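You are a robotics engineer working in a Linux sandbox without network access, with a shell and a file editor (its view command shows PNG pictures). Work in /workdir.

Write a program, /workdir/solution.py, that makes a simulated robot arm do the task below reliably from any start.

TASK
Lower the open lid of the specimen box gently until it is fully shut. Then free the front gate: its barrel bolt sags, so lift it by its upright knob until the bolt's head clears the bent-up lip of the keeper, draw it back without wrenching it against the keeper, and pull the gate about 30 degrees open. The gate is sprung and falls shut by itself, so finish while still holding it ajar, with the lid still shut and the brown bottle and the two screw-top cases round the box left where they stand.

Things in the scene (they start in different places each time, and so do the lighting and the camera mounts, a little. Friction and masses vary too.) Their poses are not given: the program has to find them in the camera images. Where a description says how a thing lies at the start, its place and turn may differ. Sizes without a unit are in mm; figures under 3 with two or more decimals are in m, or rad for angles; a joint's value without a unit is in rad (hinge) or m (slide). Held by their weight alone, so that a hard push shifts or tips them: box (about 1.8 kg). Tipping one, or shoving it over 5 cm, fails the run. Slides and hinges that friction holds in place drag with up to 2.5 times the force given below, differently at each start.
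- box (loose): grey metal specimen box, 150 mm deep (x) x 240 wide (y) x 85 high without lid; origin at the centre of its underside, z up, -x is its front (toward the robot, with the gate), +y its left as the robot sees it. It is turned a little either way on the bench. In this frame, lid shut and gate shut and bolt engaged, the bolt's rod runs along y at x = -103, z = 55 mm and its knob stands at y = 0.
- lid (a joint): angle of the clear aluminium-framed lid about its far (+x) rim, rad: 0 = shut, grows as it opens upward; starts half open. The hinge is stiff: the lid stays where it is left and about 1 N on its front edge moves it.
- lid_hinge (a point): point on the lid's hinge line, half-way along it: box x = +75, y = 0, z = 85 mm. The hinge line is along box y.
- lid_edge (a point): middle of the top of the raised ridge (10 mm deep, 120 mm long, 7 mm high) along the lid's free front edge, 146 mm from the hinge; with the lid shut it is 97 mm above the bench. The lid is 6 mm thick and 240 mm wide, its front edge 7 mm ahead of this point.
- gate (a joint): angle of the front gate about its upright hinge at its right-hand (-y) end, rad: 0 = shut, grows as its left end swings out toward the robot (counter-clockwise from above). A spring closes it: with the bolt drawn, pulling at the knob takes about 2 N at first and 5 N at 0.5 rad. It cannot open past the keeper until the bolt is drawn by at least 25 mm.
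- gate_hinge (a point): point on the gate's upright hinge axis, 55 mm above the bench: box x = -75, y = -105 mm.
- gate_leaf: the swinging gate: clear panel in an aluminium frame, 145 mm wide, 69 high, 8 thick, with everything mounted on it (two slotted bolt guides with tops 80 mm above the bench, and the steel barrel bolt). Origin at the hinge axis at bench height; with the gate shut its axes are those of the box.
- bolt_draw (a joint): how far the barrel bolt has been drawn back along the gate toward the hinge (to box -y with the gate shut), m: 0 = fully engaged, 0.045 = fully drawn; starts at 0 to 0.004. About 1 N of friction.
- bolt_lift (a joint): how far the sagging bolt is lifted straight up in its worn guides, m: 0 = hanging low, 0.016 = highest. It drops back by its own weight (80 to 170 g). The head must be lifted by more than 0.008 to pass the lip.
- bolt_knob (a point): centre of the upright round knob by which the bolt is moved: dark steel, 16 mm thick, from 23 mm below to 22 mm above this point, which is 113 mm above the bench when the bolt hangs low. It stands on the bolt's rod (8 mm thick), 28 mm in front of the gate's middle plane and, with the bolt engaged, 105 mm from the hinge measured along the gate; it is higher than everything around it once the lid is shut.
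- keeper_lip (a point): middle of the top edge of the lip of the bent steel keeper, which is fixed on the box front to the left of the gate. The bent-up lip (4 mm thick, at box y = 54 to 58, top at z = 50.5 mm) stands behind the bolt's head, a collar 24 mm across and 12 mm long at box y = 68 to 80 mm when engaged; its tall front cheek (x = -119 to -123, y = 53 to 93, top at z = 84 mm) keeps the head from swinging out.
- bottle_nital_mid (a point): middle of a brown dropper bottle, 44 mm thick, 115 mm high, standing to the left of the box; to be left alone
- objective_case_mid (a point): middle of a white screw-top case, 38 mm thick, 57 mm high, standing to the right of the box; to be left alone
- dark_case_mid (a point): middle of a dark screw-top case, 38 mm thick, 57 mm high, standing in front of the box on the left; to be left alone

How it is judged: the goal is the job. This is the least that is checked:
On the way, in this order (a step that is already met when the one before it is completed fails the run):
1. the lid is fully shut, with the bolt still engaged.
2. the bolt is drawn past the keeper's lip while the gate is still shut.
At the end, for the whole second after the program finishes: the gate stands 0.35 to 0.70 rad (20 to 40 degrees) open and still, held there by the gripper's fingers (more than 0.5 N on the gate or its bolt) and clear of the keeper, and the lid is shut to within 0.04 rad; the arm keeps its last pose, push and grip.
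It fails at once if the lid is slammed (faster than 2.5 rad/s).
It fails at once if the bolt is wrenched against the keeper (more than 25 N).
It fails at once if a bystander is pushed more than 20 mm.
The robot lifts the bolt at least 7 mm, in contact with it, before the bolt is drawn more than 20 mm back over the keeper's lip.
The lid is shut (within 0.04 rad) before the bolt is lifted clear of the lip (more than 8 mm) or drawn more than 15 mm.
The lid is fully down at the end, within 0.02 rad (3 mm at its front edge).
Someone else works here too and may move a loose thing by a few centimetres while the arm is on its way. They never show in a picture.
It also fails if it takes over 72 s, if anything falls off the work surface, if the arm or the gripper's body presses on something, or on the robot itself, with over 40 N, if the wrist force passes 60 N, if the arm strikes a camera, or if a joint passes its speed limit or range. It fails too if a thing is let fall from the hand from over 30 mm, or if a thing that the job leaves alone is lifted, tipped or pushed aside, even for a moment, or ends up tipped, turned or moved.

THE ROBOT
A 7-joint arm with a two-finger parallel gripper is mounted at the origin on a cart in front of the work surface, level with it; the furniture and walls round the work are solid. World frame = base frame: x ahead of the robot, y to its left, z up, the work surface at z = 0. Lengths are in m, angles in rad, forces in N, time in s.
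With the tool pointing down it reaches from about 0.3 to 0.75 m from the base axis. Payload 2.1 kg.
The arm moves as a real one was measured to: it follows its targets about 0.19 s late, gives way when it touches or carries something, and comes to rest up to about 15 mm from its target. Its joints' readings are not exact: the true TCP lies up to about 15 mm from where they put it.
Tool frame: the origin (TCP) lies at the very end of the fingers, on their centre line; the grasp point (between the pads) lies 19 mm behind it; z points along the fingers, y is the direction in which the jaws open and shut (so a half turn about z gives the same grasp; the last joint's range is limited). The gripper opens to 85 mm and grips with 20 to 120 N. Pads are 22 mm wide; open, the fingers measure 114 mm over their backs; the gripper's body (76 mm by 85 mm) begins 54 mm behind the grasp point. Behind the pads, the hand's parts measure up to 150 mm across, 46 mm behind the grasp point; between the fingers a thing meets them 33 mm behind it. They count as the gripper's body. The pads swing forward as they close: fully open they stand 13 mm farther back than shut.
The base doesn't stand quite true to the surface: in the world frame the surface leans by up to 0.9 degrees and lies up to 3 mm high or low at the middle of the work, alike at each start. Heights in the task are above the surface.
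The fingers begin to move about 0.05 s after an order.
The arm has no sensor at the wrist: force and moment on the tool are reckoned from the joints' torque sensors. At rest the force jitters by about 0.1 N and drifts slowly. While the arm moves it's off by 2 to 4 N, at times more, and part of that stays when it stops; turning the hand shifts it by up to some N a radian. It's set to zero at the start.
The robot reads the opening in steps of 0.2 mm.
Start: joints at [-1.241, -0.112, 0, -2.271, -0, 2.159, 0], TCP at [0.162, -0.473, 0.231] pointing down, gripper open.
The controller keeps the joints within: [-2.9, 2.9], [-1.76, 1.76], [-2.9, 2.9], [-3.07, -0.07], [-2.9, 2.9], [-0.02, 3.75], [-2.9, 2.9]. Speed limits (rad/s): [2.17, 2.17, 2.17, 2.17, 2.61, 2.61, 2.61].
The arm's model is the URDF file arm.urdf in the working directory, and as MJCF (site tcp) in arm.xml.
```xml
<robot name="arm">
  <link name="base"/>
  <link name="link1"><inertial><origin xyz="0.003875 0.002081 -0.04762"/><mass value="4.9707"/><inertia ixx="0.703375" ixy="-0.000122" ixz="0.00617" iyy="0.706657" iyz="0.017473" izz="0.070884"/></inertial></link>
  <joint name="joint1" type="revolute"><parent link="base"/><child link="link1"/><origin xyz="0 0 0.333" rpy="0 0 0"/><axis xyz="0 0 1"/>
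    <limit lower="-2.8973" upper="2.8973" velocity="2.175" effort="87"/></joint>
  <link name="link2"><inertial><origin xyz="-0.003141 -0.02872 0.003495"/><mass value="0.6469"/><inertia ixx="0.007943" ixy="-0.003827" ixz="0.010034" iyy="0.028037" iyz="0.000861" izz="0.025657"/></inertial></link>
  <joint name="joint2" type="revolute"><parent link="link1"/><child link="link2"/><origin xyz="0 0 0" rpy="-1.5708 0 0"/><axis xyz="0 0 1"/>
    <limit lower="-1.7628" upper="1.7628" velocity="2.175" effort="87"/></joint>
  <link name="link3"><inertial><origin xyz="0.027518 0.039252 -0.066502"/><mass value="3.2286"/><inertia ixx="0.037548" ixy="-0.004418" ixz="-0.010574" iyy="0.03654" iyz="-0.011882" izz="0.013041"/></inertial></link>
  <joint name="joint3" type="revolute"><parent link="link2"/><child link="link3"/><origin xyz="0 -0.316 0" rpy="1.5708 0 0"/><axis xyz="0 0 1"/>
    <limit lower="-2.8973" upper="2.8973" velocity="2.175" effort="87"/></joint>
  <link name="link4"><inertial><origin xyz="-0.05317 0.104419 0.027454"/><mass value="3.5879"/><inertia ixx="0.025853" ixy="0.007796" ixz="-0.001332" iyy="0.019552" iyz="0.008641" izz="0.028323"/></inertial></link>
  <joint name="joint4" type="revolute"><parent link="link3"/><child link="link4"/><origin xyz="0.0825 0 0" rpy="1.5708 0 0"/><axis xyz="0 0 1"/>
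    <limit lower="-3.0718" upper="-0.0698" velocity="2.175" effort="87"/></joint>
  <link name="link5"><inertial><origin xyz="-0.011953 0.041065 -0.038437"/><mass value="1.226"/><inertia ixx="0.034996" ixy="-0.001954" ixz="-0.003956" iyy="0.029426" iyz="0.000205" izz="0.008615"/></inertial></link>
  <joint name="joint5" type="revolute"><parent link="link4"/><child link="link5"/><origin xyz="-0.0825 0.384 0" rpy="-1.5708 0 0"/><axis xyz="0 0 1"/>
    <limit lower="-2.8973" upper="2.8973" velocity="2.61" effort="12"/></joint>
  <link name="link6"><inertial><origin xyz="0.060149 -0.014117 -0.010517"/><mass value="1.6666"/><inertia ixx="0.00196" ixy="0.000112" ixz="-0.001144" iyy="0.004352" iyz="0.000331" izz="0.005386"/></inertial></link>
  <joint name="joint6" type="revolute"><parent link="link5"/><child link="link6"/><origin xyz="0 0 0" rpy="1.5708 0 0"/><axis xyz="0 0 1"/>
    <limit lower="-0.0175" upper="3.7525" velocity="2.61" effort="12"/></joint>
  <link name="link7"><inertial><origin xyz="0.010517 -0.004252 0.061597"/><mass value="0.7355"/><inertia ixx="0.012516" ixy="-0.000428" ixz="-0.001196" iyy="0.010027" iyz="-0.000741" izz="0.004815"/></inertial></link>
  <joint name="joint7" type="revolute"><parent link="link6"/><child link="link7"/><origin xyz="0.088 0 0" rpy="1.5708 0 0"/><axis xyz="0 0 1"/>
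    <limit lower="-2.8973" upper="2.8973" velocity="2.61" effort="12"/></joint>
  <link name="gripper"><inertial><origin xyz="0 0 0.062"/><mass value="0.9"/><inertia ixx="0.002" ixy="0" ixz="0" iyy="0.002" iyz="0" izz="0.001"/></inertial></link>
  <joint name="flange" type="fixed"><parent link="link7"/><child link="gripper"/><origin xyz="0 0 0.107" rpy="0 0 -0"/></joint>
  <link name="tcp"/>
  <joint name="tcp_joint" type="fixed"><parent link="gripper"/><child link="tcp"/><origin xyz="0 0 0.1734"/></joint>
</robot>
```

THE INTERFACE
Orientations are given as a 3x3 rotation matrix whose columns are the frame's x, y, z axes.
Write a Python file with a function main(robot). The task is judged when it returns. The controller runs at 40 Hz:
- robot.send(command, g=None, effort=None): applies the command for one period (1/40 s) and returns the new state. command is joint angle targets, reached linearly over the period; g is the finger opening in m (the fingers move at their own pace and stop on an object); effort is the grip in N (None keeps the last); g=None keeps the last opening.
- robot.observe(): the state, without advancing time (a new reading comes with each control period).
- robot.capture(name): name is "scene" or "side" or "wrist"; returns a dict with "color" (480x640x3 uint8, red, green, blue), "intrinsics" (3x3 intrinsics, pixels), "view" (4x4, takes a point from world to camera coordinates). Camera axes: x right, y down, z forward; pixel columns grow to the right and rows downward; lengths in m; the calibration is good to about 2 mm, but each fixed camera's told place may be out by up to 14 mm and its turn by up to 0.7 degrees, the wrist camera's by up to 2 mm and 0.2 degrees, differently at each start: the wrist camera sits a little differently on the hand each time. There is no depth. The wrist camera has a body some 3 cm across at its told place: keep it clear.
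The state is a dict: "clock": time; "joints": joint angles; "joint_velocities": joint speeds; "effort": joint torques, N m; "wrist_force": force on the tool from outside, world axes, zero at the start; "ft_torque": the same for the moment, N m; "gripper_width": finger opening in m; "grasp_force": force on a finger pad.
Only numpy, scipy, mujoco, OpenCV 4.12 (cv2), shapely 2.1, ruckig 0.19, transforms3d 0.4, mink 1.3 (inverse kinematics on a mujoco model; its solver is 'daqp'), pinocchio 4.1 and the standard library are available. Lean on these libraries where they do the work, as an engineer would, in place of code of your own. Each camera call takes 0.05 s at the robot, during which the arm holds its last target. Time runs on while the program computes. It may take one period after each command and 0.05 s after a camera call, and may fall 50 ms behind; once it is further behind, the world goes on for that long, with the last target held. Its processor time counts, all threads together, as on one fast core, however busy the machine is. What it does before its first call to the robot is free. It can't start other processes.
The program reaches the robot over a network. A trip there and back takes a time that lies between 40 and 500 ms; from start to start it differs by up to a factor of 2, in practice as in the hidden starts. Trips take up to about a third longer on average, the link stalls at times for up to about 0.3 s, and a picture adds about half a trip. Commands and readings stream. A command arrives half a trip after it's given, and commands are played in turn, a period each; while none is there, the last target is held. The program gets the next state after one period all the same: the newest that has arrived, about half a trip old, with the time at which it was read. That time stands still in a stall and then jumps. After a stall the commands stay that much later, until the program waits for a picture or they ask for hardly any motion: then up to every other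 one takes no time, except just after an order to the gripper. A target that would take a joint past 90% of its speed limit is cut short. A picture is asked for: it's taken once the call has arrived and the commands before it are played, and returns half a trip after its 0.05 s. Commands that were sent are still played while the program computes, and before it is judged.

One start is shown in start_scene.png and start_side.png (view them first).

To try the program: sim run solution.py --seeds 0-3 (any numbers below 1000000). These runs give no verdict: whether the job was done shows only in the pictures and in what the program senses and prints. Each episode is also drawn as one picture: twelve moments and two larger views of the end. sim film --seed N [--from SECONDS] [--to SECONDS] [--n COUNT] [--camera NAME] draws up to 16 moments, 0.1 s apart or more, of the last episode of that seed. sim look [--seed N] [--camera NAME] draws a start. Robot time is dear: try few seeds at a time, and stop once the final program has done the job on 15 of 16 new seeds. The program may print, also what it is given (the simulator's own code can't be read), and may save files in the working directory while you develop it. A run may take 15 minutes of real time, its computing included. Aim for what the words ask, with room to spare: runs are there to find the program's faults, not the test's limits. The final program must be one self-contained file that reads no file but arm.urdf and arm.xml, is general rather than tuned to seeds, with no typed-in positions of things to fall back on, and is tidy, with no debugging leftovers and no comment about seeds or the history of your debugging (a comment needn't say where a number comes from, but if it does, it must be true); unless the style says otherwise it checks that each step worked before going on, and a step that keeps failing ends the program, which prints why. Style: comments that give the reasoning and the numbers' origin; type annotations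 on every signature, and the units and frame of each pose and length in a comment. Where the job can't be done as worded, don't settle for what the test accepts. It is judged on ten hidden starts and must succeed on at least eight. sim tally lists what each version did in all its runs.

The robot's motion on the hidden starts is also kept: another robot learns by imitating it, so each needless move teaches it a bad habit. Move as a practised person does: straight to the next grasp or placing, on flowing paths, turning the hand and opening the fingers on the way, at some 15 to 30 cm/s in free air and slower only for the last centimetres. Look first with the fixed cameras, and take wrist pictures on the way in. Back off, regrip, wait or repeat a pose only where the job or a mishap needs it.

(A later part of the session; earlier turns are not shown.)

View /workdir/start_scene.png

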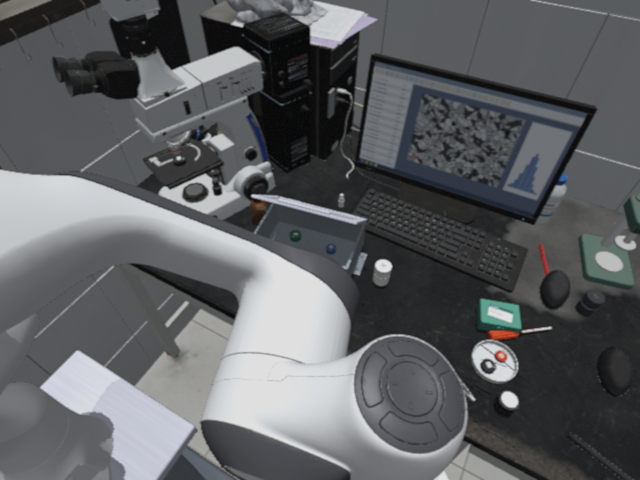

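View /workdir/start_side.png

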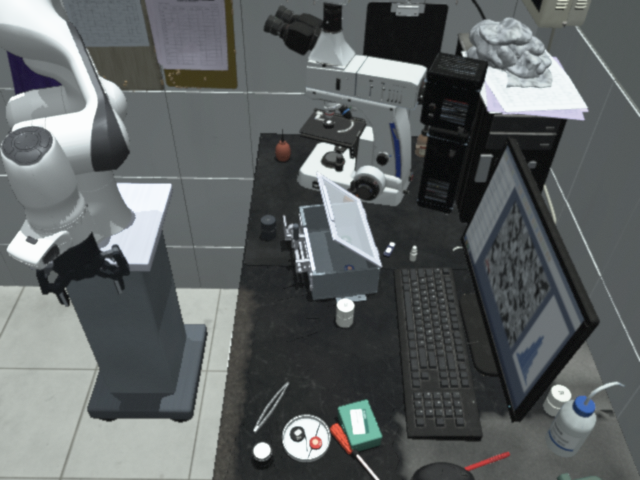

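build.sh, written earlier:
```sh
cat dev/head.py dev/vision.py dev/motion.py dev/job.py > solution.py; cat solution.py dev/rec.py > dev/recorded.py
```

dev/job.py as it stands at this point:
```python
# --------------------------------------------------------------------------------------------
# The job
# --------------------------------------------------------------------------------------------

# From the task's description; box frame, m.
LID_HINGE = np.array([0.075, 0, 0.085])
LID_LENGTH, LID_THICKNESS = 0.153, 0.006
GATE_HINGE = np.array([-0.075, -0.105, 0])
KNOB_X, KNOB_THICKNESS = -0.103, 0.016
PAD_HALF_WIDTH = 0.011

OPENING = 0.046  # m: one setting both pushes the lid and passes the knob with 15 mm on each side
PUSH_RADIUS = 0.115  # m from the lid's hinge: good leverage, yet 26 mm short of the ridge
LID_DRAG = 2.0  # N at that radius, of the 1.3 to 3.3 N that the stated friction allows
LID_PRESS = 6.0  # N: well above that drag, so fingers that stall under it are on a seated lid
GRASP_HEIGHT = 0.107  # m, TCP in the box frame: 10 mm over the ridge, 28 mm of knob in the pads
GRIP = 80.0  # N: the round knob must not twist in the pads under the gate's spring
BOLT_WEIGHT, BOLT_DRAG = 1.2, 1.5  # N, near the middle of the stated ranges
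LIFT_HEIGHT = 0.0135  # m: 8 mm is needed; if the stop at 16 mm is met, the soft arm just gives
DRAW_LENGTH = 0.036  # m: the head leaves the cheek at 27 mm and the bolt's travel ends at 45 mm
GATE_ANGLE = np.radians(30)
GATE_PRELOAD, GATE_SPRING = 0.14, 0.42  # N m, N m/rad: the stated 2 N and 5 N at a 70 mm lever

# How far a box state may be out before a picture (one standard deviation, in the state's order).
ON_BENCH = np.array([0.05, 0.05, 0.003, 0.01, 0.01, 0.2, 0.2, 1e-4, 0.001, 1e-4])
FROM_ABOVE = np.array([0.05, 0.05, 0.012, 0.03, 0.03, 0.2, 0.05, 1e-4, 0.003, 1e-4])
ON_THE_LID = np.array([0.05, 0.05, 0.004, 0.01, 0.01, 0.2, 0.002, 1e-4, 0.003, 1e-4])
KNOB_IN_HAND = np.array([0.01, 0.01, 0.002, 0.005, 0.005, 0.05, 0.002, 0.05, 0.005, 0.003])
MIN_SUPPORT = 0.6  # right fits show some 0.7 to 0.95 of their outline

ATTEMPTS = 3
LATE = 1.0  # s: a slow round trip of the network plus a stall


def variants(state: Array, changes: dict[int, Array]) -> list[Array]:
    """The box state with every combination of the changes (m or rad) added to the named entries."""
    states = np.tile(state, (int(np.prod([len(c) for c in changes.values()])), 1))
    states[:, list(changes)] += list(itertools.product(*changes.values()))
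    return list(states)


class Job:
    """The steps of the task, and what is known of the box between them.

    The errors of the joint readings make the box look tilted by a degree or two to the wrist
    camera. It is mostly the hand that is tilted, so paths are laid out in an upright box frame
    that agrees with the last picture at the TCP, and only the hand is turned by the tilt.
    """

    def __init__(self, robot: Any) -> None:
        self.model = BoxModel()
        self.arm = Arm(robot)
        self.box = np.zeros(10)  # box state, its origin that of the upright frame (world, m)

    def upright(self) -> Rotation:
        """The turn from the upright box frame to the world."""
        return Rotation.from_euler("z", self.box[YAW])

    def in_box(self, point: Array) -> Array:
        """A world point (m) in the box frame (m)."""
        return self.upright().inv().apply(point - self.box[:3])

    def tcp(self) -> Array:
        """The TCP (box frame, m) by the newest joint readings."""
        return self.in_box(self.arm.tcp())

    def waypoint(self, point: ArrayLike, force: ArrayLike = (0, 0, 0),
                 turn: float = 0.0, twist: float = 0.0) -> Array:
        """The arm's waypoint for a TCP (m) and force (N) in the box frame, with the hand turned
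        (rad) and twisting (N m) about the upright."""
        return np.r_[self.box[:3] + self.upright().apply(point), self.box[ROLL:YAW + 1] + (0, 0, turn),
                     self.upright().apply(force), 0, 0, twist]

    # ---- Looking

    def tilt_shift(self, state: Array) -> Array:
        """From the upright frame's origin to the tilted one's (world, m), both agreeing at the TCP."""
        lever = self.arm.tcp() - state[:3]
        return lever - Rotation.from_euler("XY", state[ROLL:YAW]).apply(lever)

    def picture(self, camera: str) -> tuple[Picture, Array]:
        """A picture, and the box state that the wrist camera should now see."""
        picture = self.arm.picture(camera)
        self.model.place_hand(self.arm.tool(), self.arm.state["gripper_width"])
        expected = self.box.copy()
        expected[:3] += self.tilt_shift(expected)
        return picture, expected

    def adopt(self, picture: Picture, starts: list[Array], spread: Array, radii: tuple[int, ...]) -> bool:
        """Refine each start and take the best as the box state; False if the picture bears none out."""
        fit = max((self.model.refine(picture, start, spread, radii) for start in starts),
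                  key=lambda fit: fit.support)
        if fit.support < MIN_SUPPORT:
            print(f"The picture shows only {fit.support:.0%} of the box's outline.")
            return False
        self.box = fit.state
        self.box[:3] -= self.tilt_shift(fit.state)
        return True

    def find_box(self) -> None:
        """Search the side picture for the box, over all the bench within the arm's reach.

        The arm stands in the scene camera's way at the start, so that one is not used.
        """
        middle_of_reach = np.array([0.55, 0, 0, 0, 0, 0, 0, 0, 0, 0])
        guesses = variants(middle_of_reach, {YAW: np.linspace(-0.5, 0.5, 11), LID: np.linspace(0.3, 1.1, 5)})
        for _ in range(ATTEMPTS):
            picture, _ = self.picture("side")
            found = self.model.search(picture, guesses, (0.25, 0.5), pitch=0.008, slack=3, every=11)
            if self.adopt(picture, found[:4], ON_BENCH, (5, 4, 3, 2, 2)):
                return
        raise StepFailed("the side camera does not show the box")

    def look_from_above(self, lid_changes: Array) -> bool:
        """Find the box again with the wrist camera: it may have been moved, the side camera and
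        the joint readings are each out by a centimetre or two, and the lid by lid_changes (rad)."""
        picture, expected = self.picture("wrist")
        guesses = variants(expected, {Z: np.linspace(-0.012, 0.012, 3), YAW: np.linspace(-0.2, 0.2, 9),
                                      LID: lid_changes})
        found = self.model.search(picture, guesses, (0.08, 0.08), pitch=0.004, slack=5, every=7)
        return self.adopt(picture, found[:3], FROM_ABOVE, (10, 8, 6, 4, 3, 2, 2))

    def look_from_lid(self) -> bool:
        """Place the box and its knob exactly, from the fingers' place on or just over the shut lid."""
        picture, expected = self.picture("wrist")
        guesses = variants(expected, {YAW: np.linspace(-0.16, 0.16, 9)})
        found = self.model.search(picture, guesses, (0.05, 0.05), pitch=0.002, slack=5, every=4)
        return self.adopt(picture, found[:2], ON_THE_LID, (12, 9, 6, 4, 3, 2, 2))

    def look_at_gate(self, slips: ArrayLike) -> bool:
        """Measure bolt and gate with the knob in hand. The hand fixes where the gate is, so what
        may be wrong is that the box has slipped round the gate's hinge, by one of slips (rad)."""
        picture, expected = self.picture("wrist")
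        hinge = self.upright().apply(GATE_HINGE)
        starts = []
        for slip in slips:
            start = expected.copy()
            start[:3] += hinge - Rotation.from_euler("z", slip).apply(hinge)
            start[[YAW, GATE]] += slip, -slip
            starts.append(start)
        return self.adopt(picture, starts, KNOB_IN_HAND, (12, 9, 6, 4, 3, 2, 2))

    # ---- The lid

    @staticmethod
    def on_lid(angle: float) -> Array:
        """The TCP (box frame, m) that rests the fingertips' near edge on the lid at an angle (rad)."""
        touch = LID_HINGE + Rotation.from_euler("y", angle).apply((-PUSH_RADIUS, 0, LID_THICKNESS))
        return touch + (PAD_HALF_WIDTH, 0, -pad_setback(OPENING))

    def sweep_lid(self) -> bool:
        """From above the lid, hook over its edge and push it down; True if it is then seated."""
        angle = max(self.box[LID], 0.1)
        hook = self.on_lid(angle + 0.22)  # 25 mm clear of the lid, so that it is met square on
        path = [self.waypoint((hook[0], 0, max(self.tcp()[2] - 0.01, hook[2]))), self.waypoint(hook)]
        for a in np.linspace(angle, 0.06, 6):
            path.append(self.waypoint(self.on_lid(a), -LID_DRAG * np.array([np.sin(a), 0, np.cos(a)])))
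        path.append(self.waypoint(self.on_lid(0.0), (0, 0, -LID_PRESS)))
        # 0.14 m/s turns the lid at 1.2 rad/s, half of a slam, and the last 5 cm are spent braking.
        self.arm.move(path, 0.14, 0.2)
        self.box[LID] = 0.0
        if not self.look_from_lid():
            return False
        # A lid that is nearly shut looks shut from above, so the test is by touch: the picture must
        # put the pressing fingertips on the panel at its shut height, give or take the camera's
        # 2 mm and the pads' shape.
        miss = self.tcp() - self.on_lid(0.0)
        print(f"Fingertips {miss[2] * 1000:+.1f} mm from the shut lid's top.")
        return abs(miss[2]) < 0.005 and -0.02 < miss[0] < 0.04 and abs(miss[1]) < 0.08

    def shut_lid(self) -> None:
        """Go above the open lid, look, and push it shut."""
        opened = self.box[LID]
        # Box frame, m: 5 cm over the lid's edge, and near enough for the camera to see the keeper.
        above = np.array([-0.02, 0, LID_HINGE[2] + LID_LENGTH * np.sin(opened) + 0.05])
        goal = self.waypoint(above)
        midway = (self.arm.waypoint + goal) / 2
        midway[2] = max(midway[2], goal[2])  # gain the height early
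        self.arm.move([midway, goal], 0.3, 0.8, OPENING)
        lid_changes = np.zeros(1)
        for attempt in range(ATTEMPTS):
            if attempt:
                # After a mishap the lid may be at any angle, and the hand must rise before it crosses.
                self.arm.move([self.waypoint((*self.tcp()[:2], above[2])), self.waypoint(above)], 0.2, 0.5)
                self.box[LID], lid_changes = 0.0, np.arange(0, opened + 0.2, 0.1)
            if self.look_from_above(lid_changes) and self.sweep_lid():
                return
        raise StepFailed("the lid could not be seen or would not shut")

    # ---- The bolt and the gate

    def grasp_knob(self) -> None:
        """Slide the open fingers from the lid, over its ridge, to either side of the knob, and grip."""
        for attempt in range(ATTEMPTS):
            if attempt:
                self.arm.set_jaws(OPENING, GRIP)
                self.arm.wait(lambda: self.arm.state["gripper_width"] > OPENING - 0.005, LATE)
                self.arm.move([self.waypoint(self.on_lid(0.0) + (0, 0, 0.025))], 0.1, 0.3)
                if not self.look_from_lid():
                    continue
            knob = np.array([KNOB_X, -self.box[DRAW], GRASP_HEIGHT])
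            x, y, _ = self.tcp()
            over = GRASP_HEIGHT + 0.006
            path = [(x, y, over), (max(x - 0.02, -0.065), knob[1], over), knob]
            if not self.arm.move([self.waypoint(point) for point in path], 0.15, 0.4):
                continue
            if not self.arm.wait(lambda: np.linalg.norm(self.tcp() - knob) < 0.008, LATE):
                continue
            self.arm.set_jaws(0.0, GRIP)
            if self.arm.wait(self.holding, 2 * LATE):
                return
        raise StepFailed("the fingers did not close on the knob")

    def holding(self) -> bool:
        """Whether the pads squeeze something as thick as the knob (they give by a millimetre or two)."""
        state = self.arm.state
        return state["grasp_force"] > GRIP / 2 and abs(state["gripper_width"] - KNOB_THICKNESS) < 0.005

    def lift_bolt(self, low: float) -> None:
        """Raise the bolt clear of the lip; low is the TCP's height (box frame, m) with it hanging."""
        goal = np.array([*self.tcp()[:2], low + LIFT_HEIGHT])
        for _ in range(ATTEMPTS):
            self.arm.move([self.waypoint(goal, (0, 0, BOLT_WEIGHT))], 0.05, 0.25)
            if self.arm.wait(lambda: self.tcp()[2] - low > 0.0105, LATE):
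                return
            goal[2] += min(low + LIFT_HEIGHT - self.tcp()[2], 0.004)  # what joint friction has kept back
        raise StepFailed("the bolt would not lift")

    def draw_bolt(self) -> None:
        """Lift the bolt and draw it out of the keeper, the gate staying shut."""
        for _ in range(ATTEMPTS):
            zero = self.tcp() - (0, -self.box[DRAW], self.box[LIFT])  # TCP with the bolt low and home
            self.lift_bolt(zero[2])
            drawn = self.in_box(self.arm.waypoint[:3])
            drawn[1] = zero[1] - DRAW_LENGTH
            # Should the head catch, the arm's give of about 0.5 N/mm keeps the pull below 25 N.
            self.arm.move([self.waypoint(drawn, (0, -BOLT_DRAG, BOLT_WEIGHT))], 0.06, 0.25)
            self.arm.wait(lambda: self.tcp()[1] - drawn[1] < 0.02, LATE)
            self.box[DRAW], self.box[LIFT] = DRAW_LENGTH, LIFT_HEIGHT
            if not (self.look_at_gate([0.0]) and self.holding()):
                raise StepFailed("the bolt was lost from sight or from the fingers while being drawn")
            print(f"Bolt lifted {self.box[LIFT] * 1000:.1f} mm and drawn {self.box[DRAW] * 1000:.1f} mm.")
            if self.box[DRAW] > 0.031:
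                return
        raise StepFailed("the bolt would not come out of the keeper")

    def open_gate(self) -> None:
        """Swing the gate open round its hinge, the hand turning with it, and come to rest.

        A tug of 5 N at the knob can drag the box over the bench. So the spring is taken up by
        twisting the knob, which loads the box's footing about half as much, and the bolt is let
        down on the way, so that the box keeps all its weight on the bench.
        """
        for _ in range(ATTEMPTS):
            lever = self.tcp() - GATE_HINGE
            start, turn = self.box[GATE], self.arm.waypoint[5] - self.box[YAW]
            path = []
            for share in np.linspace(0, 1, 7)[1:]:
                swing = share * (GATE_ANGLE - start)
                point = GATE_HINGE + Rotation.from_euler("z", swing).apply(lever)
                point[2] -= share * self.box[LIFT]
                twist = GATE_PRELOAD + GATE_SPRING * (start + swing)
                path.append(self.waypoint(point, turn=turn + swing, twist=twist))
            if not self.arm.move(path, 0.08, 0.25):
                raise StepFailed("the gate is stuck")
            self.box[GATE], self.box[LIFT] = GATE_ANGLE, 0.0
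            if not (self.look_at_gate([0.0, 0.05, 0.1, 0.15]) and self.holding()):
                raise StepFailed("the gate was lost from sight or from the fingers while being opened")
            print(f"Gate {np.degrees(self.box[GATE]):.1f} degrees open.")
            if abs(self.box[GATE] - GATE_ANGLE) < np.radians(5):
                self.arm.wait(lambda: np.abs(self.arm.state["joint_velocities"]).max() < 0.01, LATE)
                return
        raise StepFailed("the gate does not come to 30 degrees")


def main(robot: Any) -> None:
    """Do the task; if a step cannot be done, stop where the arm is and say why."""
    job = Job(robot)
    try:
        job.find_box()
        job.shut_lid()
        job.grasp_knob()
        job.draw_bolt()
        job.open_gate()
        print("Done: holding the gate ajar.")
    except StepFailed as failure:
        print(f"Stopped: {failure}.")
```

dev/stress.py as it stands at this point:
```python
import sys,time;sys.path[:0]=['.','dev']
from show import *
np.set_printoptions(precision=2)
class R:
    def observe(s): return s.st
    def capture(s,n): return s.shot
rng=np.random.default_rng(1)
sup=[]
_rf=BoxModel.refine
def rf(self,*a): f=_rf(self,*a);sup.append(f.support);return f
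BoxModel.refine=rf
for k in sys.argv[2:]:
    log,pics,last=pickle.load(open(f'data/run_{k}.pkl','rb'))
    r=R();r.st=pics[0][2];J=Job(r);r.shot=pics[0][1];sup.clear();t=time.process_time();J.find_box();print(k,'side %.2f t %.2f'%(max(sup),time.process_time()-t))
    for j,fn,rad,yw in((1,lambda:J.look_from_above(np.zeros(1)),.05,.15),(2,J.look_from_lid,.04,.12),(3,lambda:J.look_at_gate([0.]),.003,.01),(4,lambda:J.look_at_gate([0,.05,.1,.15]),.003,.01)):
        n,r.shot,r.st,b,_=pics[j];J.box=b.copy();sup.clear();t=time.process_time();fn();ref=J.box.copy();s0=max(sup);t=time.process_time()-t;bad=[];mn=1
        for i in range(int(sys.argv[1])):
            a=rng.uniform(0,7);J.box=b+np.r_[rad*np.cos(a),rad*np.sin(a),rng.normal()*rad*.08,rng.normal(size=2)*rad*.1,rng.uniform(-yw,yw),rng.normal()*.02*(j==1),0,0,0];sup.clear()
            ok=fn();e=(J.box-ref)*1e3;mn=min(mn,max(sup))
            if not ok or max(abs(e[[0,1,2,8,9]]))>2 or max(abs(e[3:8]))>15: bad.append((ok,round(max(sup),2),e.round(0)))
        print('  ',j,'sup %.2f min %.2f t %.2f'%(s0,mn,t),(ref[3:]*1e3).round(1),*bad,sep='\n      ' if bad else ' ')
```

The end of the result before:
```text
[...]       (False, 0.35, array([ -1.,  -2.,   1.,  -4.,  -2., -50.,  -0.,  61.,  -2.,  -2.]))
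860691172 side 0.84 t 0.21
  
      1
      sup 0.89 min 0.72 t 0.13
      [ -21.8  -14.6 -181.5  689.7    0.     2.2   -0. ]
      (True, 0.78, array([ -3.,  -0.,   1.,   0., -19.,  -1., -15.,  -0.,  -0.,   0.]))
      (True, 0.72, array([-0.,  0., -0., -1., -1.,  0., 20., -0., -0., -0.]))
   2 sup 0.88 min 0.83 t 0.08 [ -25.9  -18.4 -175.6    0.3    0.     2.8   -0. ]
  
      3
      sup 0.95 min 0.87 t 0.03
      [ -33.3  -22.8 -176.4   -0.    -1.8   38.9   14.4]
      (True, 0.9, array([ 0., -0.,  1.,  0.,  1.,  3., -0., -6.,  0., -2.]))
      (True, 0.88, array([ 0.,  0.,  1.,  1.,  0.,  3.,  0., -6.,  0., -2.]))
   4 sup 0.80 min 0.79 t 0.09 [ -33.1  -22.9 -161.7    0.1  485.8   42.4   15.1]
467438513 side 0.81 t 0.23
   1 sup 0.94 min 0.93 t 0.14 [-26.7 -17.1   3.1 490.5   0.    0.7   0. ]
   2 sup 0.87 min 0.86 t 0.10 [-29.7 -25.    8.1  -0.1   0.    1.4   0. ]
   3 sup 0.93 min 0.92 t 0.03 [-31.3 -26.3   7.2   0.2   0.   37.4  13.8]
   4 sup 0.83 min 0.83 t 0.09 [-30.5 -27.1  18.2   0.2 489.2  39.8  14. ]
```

```bash
cd /workdir; export OMP_NUM_THREADS=1 OPENBLAS_NUM_THREADS=1; python - <<'E'
s=open('dev/job.py').read()
a=s.index('    def look_at_gate');b=s.index('    # ---- The lid')
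s=s[:a]+'''    def look_at_gate(self, slips: ArrayLike, draw_changes: ArrayLike) -> bool:
        """Measure bolt and gate with the knob in hand.

        The hand fixes which way the gate points and where the bolt is. What may be wrong is that
        the box has turned along with the gate by one of slips (rad), or that the bolt's draw is
        out by one of draw_changes (m).
        """
        picture, expected = self.picture("wrist")
        guesses = variants(expected, {YAW: slips, DRAW: draw_changes})
        for guess in guesses:
            guess[GATE] -= guess[YAW] - expected[YAW]
        found = self.model.search(picture, guesses, (0.03, 0.03), pitch=0.002, slack=5, every=4)
        return self.adopt(picture, [expected, *found[:2]], KNOB_IN_HAND, (12, 9, 6, 4, 3, 2, 2))

'''+s[b:]
s=s.replace('''            self.arm.wait(lambda: self.tcp()[1] - drawn[1] < 0.02, LATE)
''','')
s=s.replace('''            if not (self.look_at_gate([0.0]) and self.holding()):''','''            if not (self.look_at_gate([0.0], np.linspace(-0.028, 0.004, 9)) and self.holding()):''')
s=s.replace('self.look_at_gate([0.0, 0.05, 0.1, 0.15])','self.look_at_gate([0.0, 0.05, 0.1, 0.15], [-0.004, 0.0, 0.004])')
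s=s.replace('LIFT_HEIGHT = 0.0135  # m: 8 mm is needed; if the stop at 16 mm is met, the soft arm just gives','LIFT_HEIGHT = 0.0125  # m: about midway between clearing the lip (8 mm) and the top stop (16 mm)').replace('> 0.0105','> 0.010')
s=s.replace('changes: dict[int, Array]','changes: dict[int, ArrayLike]')
open('dev/job.py','w').write(s)
E
sh dev/build.sh; sed -i 's/J.look_at_gate(\[0.\])/J.look_at_gate([0.],np.linspace(-.028,.004,9))/; s/J.look_at_gate(\[0,.05,.1,.15\]),.003/J.look_at_gate([0,.05,.1,.15],[-.004,0,.004]),.008/' dev/stress.py;  python dev/stress.py 8 3950035411 810528077 860691172 467438513 | grep -v '^ *$'
sed -i 's/q0=log\[-37\]/q0=log[-36]/' dev/audit.py
sim run dev/recorded.py --seeds 1,4-8 | tee out.txt; python dev/audit.py $(grep REC out.txt | awk '{print $2}')
```

```text
3950035411 side 0.85 t 0.24
   1 sup 0.91 min 0.91 t 0.16 [-29.6 -17.3  86.8 699.9   0.    0.8  -0. ]
   2 sup 0.85 min 0.85 t 0.10 [-32.8 -24.7  93.1  -0.1   0.    1.2  -0. ]
   3 sup 0.93 min 0.93 t 0.11 [-32.9 -24.9  92.1   0.2  -0.7  36.5  13.1]
   4 sup 0.89 min 0.84 t 0.10 [-31.  -25.5  96.6   0.4 486.3  38.6  13.7]
810528077 side 0.84 t 0.26
   1 sup 0.94 min 0.88 t 0.15 [-19.6 -19.2 157.8 577.3   0.    0.6  -0. ]
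   2 sup 0.88 min 0.86 t 0.10 [-18.5 -26.2 163.4   0.1   0.    1.2  -0. ]
   3 sup 0.92 min 0.92 t 0.11 [-20.7 -25.7 163.3   0.2   0.7  38.3  14.6]
   4 sup 0.86 min 0.86 t 0.10 [-17.9 -24.5 209.9   0.4 461.8  40.8  16.9]
860691172 side 0.84 t 0.30
   1 sup 0.89 min 0.88 t 0.17 [ -21.8  -14.6 -181.5  689.7    0.     2.2   -0. ]
   2 sup 0.88 min 0.83 t 0.10 [ -25.9  -18.4 -175.6    0.3    0.     2.8   -0. ]
   3 sup 0.95 min 0.95 t 0.10 [ -33.2  -22.9 -176.5    0.    -2.4   39.1   14.5]
   4 sup 0.80 min 0.79 t 0.09 [ -33.1  -22.9 -161.7    0.1  485.8   42.4   15.1]
467438513 side 0.81 t 0.27
      1
      sup 0.94 min 0.80 t 0.17
      [-26.7 -17.1   3.1 490.5   0.    0.7   0. ]
      (True, 0.8, array([ -1.,   0.,   0.,  -3., -10.,  -0., -26.,  -0.,   0.,  -0.]))
   2 sup 0.87 min 0.87 t 0.10 [-29.7 -25.    8.1  -0.1   0.    1.4   0. ]
   3 sup 0.93 min 0.92 t 0.10 [-31.3 -26.3   7.2   0.2   0.   37.4  13.8]
   4 sup 0.83 min 0.83 t 0.09 [-30.5 -27.1  18.2   0.2 489.2  39.8  14. ]
seed 1: ran (14.55 s, 0.84 s of it while the program computed)
  peaks (forces smoothed over 0.04 s; joint_speed as a share of its limit): {'wrist_N': 12.26, 'joint_speed': 0.27}
  printed:
     0.28 [ 0.6076 -0.1749 -0.0007 -0.001  -0.0003  0.1519  0.5683 -0.     -0.      0.    ] sup 0.84 d [ 607.6 -174.9   -0.7  151.9] tcp [-485.6 -227.6  232.5] [-0.1  0.  -0.1]
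     3.35 [ 0.6084 -0.1705  0.0081 -0.0195 -0.0204  0.1579  0.5785  0.      0.0006 -0.    ] sup 0.93 d [0.8 4.4 8.8 6. ] tcp [-21.6  -4.3 208.5] [1.2 5.1 0.2]
     5.88 [ 0.6109 -0.1681  0.008  -0.0184 -0.0268  0.1631  0.0001  0.      0.0011 -0.    ] sup 0.86 d [ 2.5  2.4 -0.1  5.1] tcp [-29.7  -1.1  88.7] [0.  4.8 9.3]
    Fingertips +1.5 mm from the shut lid's top.
     9.88 [ 0.6097 -0.1687  0.0067 -0.0178 -0.0264  0.1665  0.0002  0.0016  0.0345  0.013 ] sup 0.92 d [-1.2 -0.6 -1.3  3.5] tcp [-102.3  -35.3  121.2] [0.8 7.1 0.4]
    Bolt lifted 13.0 mm and drawn 34.5 mm.
     11.74 [ 0.6077 -0.1666  0.0055 -0.0155 -0.0282  0.2126  0.0001  0.4542  0.0363  0.0001] sup 0.87 d [-2.   2.1 -1.3 46.1] tcp [-130.4  -54.6  109.3] [ 3.8  4.6 -0.4]
    Gate 26.0 degrees open.
    Done: holding the gate ajar.
    REC 810528077
seed 4: ran (15.08 s, 0.96 s of it while the program computed)
  peaks (forces smoothed over 0.04 s; joint_speed as a share of its limit): {'wrist_N': 12.6, 'joint_speed': 0.31}
  printed:
     0.29 [ 0.6183 -0.2207  0.001   0.0002  0.0025 -0.2373  0.6984 -0.      0.     -0.    ] sup 0.83 d [ 618.3 -220.7    1.  -237.3] tcp [-384.  -352.8  230.8] [ 0.  -0.1  0. ]
     3.39 [ 0.6289 -0.2238  0.0066 -0.0244 -0.0176 -0.2528  0.6964  0.      0.001  -0.    ] sup 0.84 d [ 10.6  -3.1   5.6 -15.5] tcp [-31.3  -0.3 227.6] [3.6 0.2 0.5]
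     6.27 [ 0.6317 -0.222   0.0065 -0.0254 -0.0239 -0.2478  0.0001  0.      0.0012 -0.    ] sup 0.85 d [ 2.8  1.8 -0.1  5. ] tcp [-29.9  -2.2  91.2] [2.5 1.2 2.9]
    Fingertips +4.0 mm from the shut lid's top.
     10.37 [ 0.631  -0.2216  0.0051 -0.0251 -0.0245 -0.2468  0.     -0.0003  0.0352  0.0136] sup 0.92 d [-0.7  0.4 -1.4  1. ] tcp [-102.5  -37.1  121.5] [ 3.   2.3 -0.9]
    Bolt lifted 13.6 mm and drawn 35.2 mm.
     12.25 [ 0.6298 -0.2209  0.0041 -0.0249 -0.0266 -0.235  -0.0001  0.4851  0.0371 -0.0002] sup 0.87 d [-1.1  0.7 -1.  11.8] tcp [-131.1  -58.4  108.6] [ 6.3  1.1 -0.6]
    Gate 27.8 degrees open.
    Done: holding the gate ajar.
    REC 3573045156
seed 5: ran (16.58 s, 1.11 s of it while the program computed)
  peaks (forces smoothed over 0.04 s; joint_speed as a share of its limit): {'wrist_N': 13.99, 'joint_speed': 0.28}
  printed:
     0.23 [ 0.5561 -0.1242  0.0003  0.0004 -0.0007 -0.0224  0.4907  0.     -0.      0.    ] sup 0.79 d [ 556.1 -124.2    0.3  -22.4] tcp [-386.1 -357.9  231.5] [ 0.  -0.   0.1]
     3.23 [ 0.5672 -0.137   0.0052 -0.0316 -0.0192 -0.0434  0.4761  0.      0.0008 -0.    ] sup 0.86 d [ 11.1 -12.8   4.9 -21. ] tcp [-31.6  11.5 202.2] [ 0.4 -2.6 -0.5]
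     5.63 [ 0.5697 -0.1363  0.0056 -0.0294 -0.0241 -0.0395  0.0002  0.      0.001  -0.    ] sup 0.80 d [2.5 0.7 0.4 3.9] tcp [-28.3  -1.1  90.3] [ 0.2 -2.2  2.8]
    Fingertips +3.1 mm from the shut lid's top.
     9.50 [ 0.5686 -0.1363  0.0048 -0.0296 -0.0242 -0.039   0.      0.0018  0.0363  0.0134] sup 0.86 d [-1.1 -0.  -0.9  0.4] tcp [-102.3  -38.6  121.3] [ 0.4 -1.   1. ]
    Bolt lifted 13.4 mm and drawn 36.3 mm.
     11.29 [ 0.5578 -0.129   0.0039 -0.0279 -0.0256  0.1292  0.      0.3512  0.031   0.0003] sup 0.73 d [-10.8   7.3  -0.9 168.2] tcp [-125.7  -46.6  109.8] [ 3.1 -3.  -0.4]
    Gate 20.1 degrees open.
     12.57 [ 0.5435 -0.1215  0.004  -0.0275 -0.0263  0.3059 -0.0001  0.3475  0.027   0.0004] sup 0.73 d [-14.4   7.6   0.1 176.7] tcp [-126.7  -42.8  109.7] [ 1.7 -3.  -1.1]
    Gate 19.9 degrees open.
     13.86 [ 0.5293 -0.1162  0.0041 -0.0273 -0.0272  0.4702 -0.      0.3615  0.0231  0.0003] sup 0.77 d [-14.2   5.3   0.2 164.3] tcp [-128.7  -40.2  109.6] [ 2.7 -2.9 -0.7]
    Gate 20.7 degrees open.
    Stopped: the gate does not come to 30 degrees.
    REC 3882291793
seed 6: ran (14.61 s, 0.89 s of it while the program computed)
  peaks (forces smoothed over 0.04 s; joint_speed as a share of its limit): {'wrist_N': 11.3, 'joint_speed': 0.29}
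  printed:
     0.25 [ 0.6126 -0.2053 -0.0011  0.0027 -0.0029 -0.0203  0.83    0.      0.     -0.    ] sup 0.83 d [ 612.6 -205.3   -1.1  -20.3] tcp [-445.  -277.1  232.9] [ 0.  -0.1  0.1]
     3.27 [ 0.6042 -0.224   0.0095 -0.0255 -0.0189 -0.0225  0.8459  0.      0.0019 -0.    ] sup 0.92 d [ -8.4 -18.6  10.6  -2.2] tcp [-12.3  18.6 237.1] [-2.6 -0.8  0.2]
     6.13 [ 0.6073 -0.2223  0.0092 -0.0225 -0.0229 -0.0176  0.0002  0.      0.0022 -0.    ] sup 0.83 d [ 3.1  1.7 -0.3  4.9] tcp [-29.4  -0.9  87.6] [-3.5 -0.1  7.5]
    Fingertips +0.4 mm from the shut lid's top.
     10.02 [ 0.6062 -0.2224  0.0078 -0.0226 -0.0237 -0.0167  0.0002  0.0012  0.0331  0.0123] sup 0.91 d [-1.1 -0.2 -1.4  0.9] tcp [-102.4  -35.5  120.6] [-3.8  1.6 -1.9]
    Bolt lifted 12.3 mm and drawn 33.1 mm.
     11.86 [ 0.6052 -0.2222  0.0064 -0.0207 -0.0259 -0.0087  0.0003  0.4892  0.0339  0.    ] sup 0.87 d [-0.9  0.2 -1.4  8.1] tcp [-132.   -56.9  109.6] [-3.8 -1.7  1.1]
    Gate 28.0 degrees open.
    Done: holding the gate ajar.
    REC 619464644
seed 7: ran (14.26 s, 0.88 s of it while the program computed)
  peaks (forces smoothed over 0.04 s; joint_speed as a share of its limit): {'wrist_N': 13.19, 'joint_speed': 0.28}
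  printed:
     0.24 [ 0.5644 -0.1741  0.0005 -0.0016 -0.0002 -0.2103  0.5738  0.      0.     -0.    ] sup 0.78 d [ 564.4 -174.1    0.5 -210.3] tcp [-330.9 -376.7  231.3] [0.  0.1 0. ]
     3.15 [ 0.5763 -0.1902  0.0072 -0.0173 -0.0229 -0.2223  0.5774  0.      0.0026 -0.    ] sup 0.91 d [ 11.9 -16.1   6.6 -12. ] tcp [-35.3  12.6 211.3] [-0.7  0.7 -0. ]
     5.81 [ 0.5791 -0.1877  0.0072 -0.0216 -0.0259 -0.2185  0.0001  0.      0.0025 -0.    ] sup 0.85 d [2.9 2.5 0.  3.8] tcp [-29.7  -2.4  89.1] [-2.4  2.7  2.3]
    Fingertips +1.9 mm from the shut lid's top.
     9.68 [ 0.5782 -0.1875  0.0061 -0.0203 -0.0259 -0.2183  0.0001  0.0007  0.0357  0.0129] sup 0.92 d [-0.9  0.2 -1.   0.1] tcp [-102.5  -37.2  121. ] [-2.7  2.8 -0.5]
    Bolt lifted 12.9 mm and drawn 35.7 mm.
     11.50 [ 0.5774 -0.1849  0.0049 -0.0187 -0.028  -0.1764  0.      0.463   0.0375  0.0003] sup 0.86 d [-0.9  2.6 -1.2 41.9] tcp [-130.   -57.1  109.3] [ 1.7 -1.4 -1.2]
    Gate 26.5 degrees open.
    Done: holding the gate ajar.
    REC 3279965136
seed 8: ran (14.59 s, 0.89 s of it while the program computed)
  peaks (forces smoothed over 0.04 s; joint_speed as a share of its limit): {'wrist_N': 11.25, 'joint_speed': 0.3}
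  printed:
     0.25 [ 0.6201 -0.2005 -0.0001 -0.0001  0.0001  0.007   0.7929 -0.     -0.      0.    ] sup 0.83 d [ 620.1 -200.5   -0.1    7. ] tcp [-459.9 -269.6  232. ] [ 0.1 -0.1 -0. ]
     3.32 [ 0.6233 -0.1905  0.0087 -0.0216 -0.02    0.001   0.8005  0.      0.0008 -0.    ] sup 0.94 d [ 3.2 10.   8.9 -6. ] tcp [-23.4 -10.3 235. ] [4.5 1.8 0.4]
     6.17 [ 0.6264 -0.1885  0.0085 -0.0178 -0.0239  0.0067  0.0002  0.      0.0012 -0.    ] sup 0.83 d [ 3.2  2.  -0.2  5.7] tcp [-28.   -1.2  88.6] [3.9 0.2 9. ]
    Fingertips +1.4 mm from the shut lid's top.
     10.04 [ 0.6256 -0.1889  0.0071 -0.0178 -0.0245  0.0067  0.0002  0.001   0.0348  0.0128] sup 0.91 d [-0.9 -0.4 -1.4 -0. ] tcp [-102.5  -36.1  120.9] [ 3.9  3.5 -1.1]
    Bolt lifted 12.8 mm and drawn 34.8 mm.
     11.85 [ 0.6248 -0.1877  0.0056 -0.0156 -0.027   0.0306  0.0002  0.4794  0.036   0.0002] sup 0.91 d [-0.7  1.2 -1.5 23.8] tcp [-131.3  -56.9  109.5] [ 6.9  1.5 -1.5]
    Gate 27.5 degrees open.
    Done: holding the gate ajar.
    REC 689115003
seed 1 drawn, picture: /workdir/pics/film_14_1.png
seed 4 drawn, picture: /workdir/pics/film_14_4.png
seed 5 drawn, picture: /workdir/pics/film_14_5.png
seed 6 drawn, picture: /workdir/pics/film_14_6.png
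seed 7 drawn, picture: /workdir/pics/film_14_7.png
seed 8 drawn, picture: /workdir/pics/film_14_8.png
6 run
810528077 box moved mm/mrad [-1.5  3.4 44.8] lid -0.022 gate 0.529 sup 0.65 tcp drift mm 0.01 w 0.0134
3573045156 box moved mm/mrad [ 0.4  0.1 -1. ] lid 0.010 gate 0.521 sup 0.65 tcp drift mm 0.02 w 0.0136
3882291793 box moved mm/mrad [-18.6  33.7 272.2] lid -0.036 gate 0.366 sup 0.33 tcp drift mm 0.02 w 0.0134
619464644 box moved mm/mrad [0.3 0.3 6.7] lid -0.000 gate 0.536 sup 0.71 tcp drift mm 0.01 w 0.0134
3279965136 box moved mm/mrad [-0.2  1.9 35.4] lid 0.013 gate 0.493 sup 0.67 tcp drift mm 0.00 w 0.0134
689115003 box moved mm/mrad [ 0.7  1.1 11.6] lid -0.013 gate 0.539 sup 0.70 tcp drift mm 0.01 w 0.0134
```

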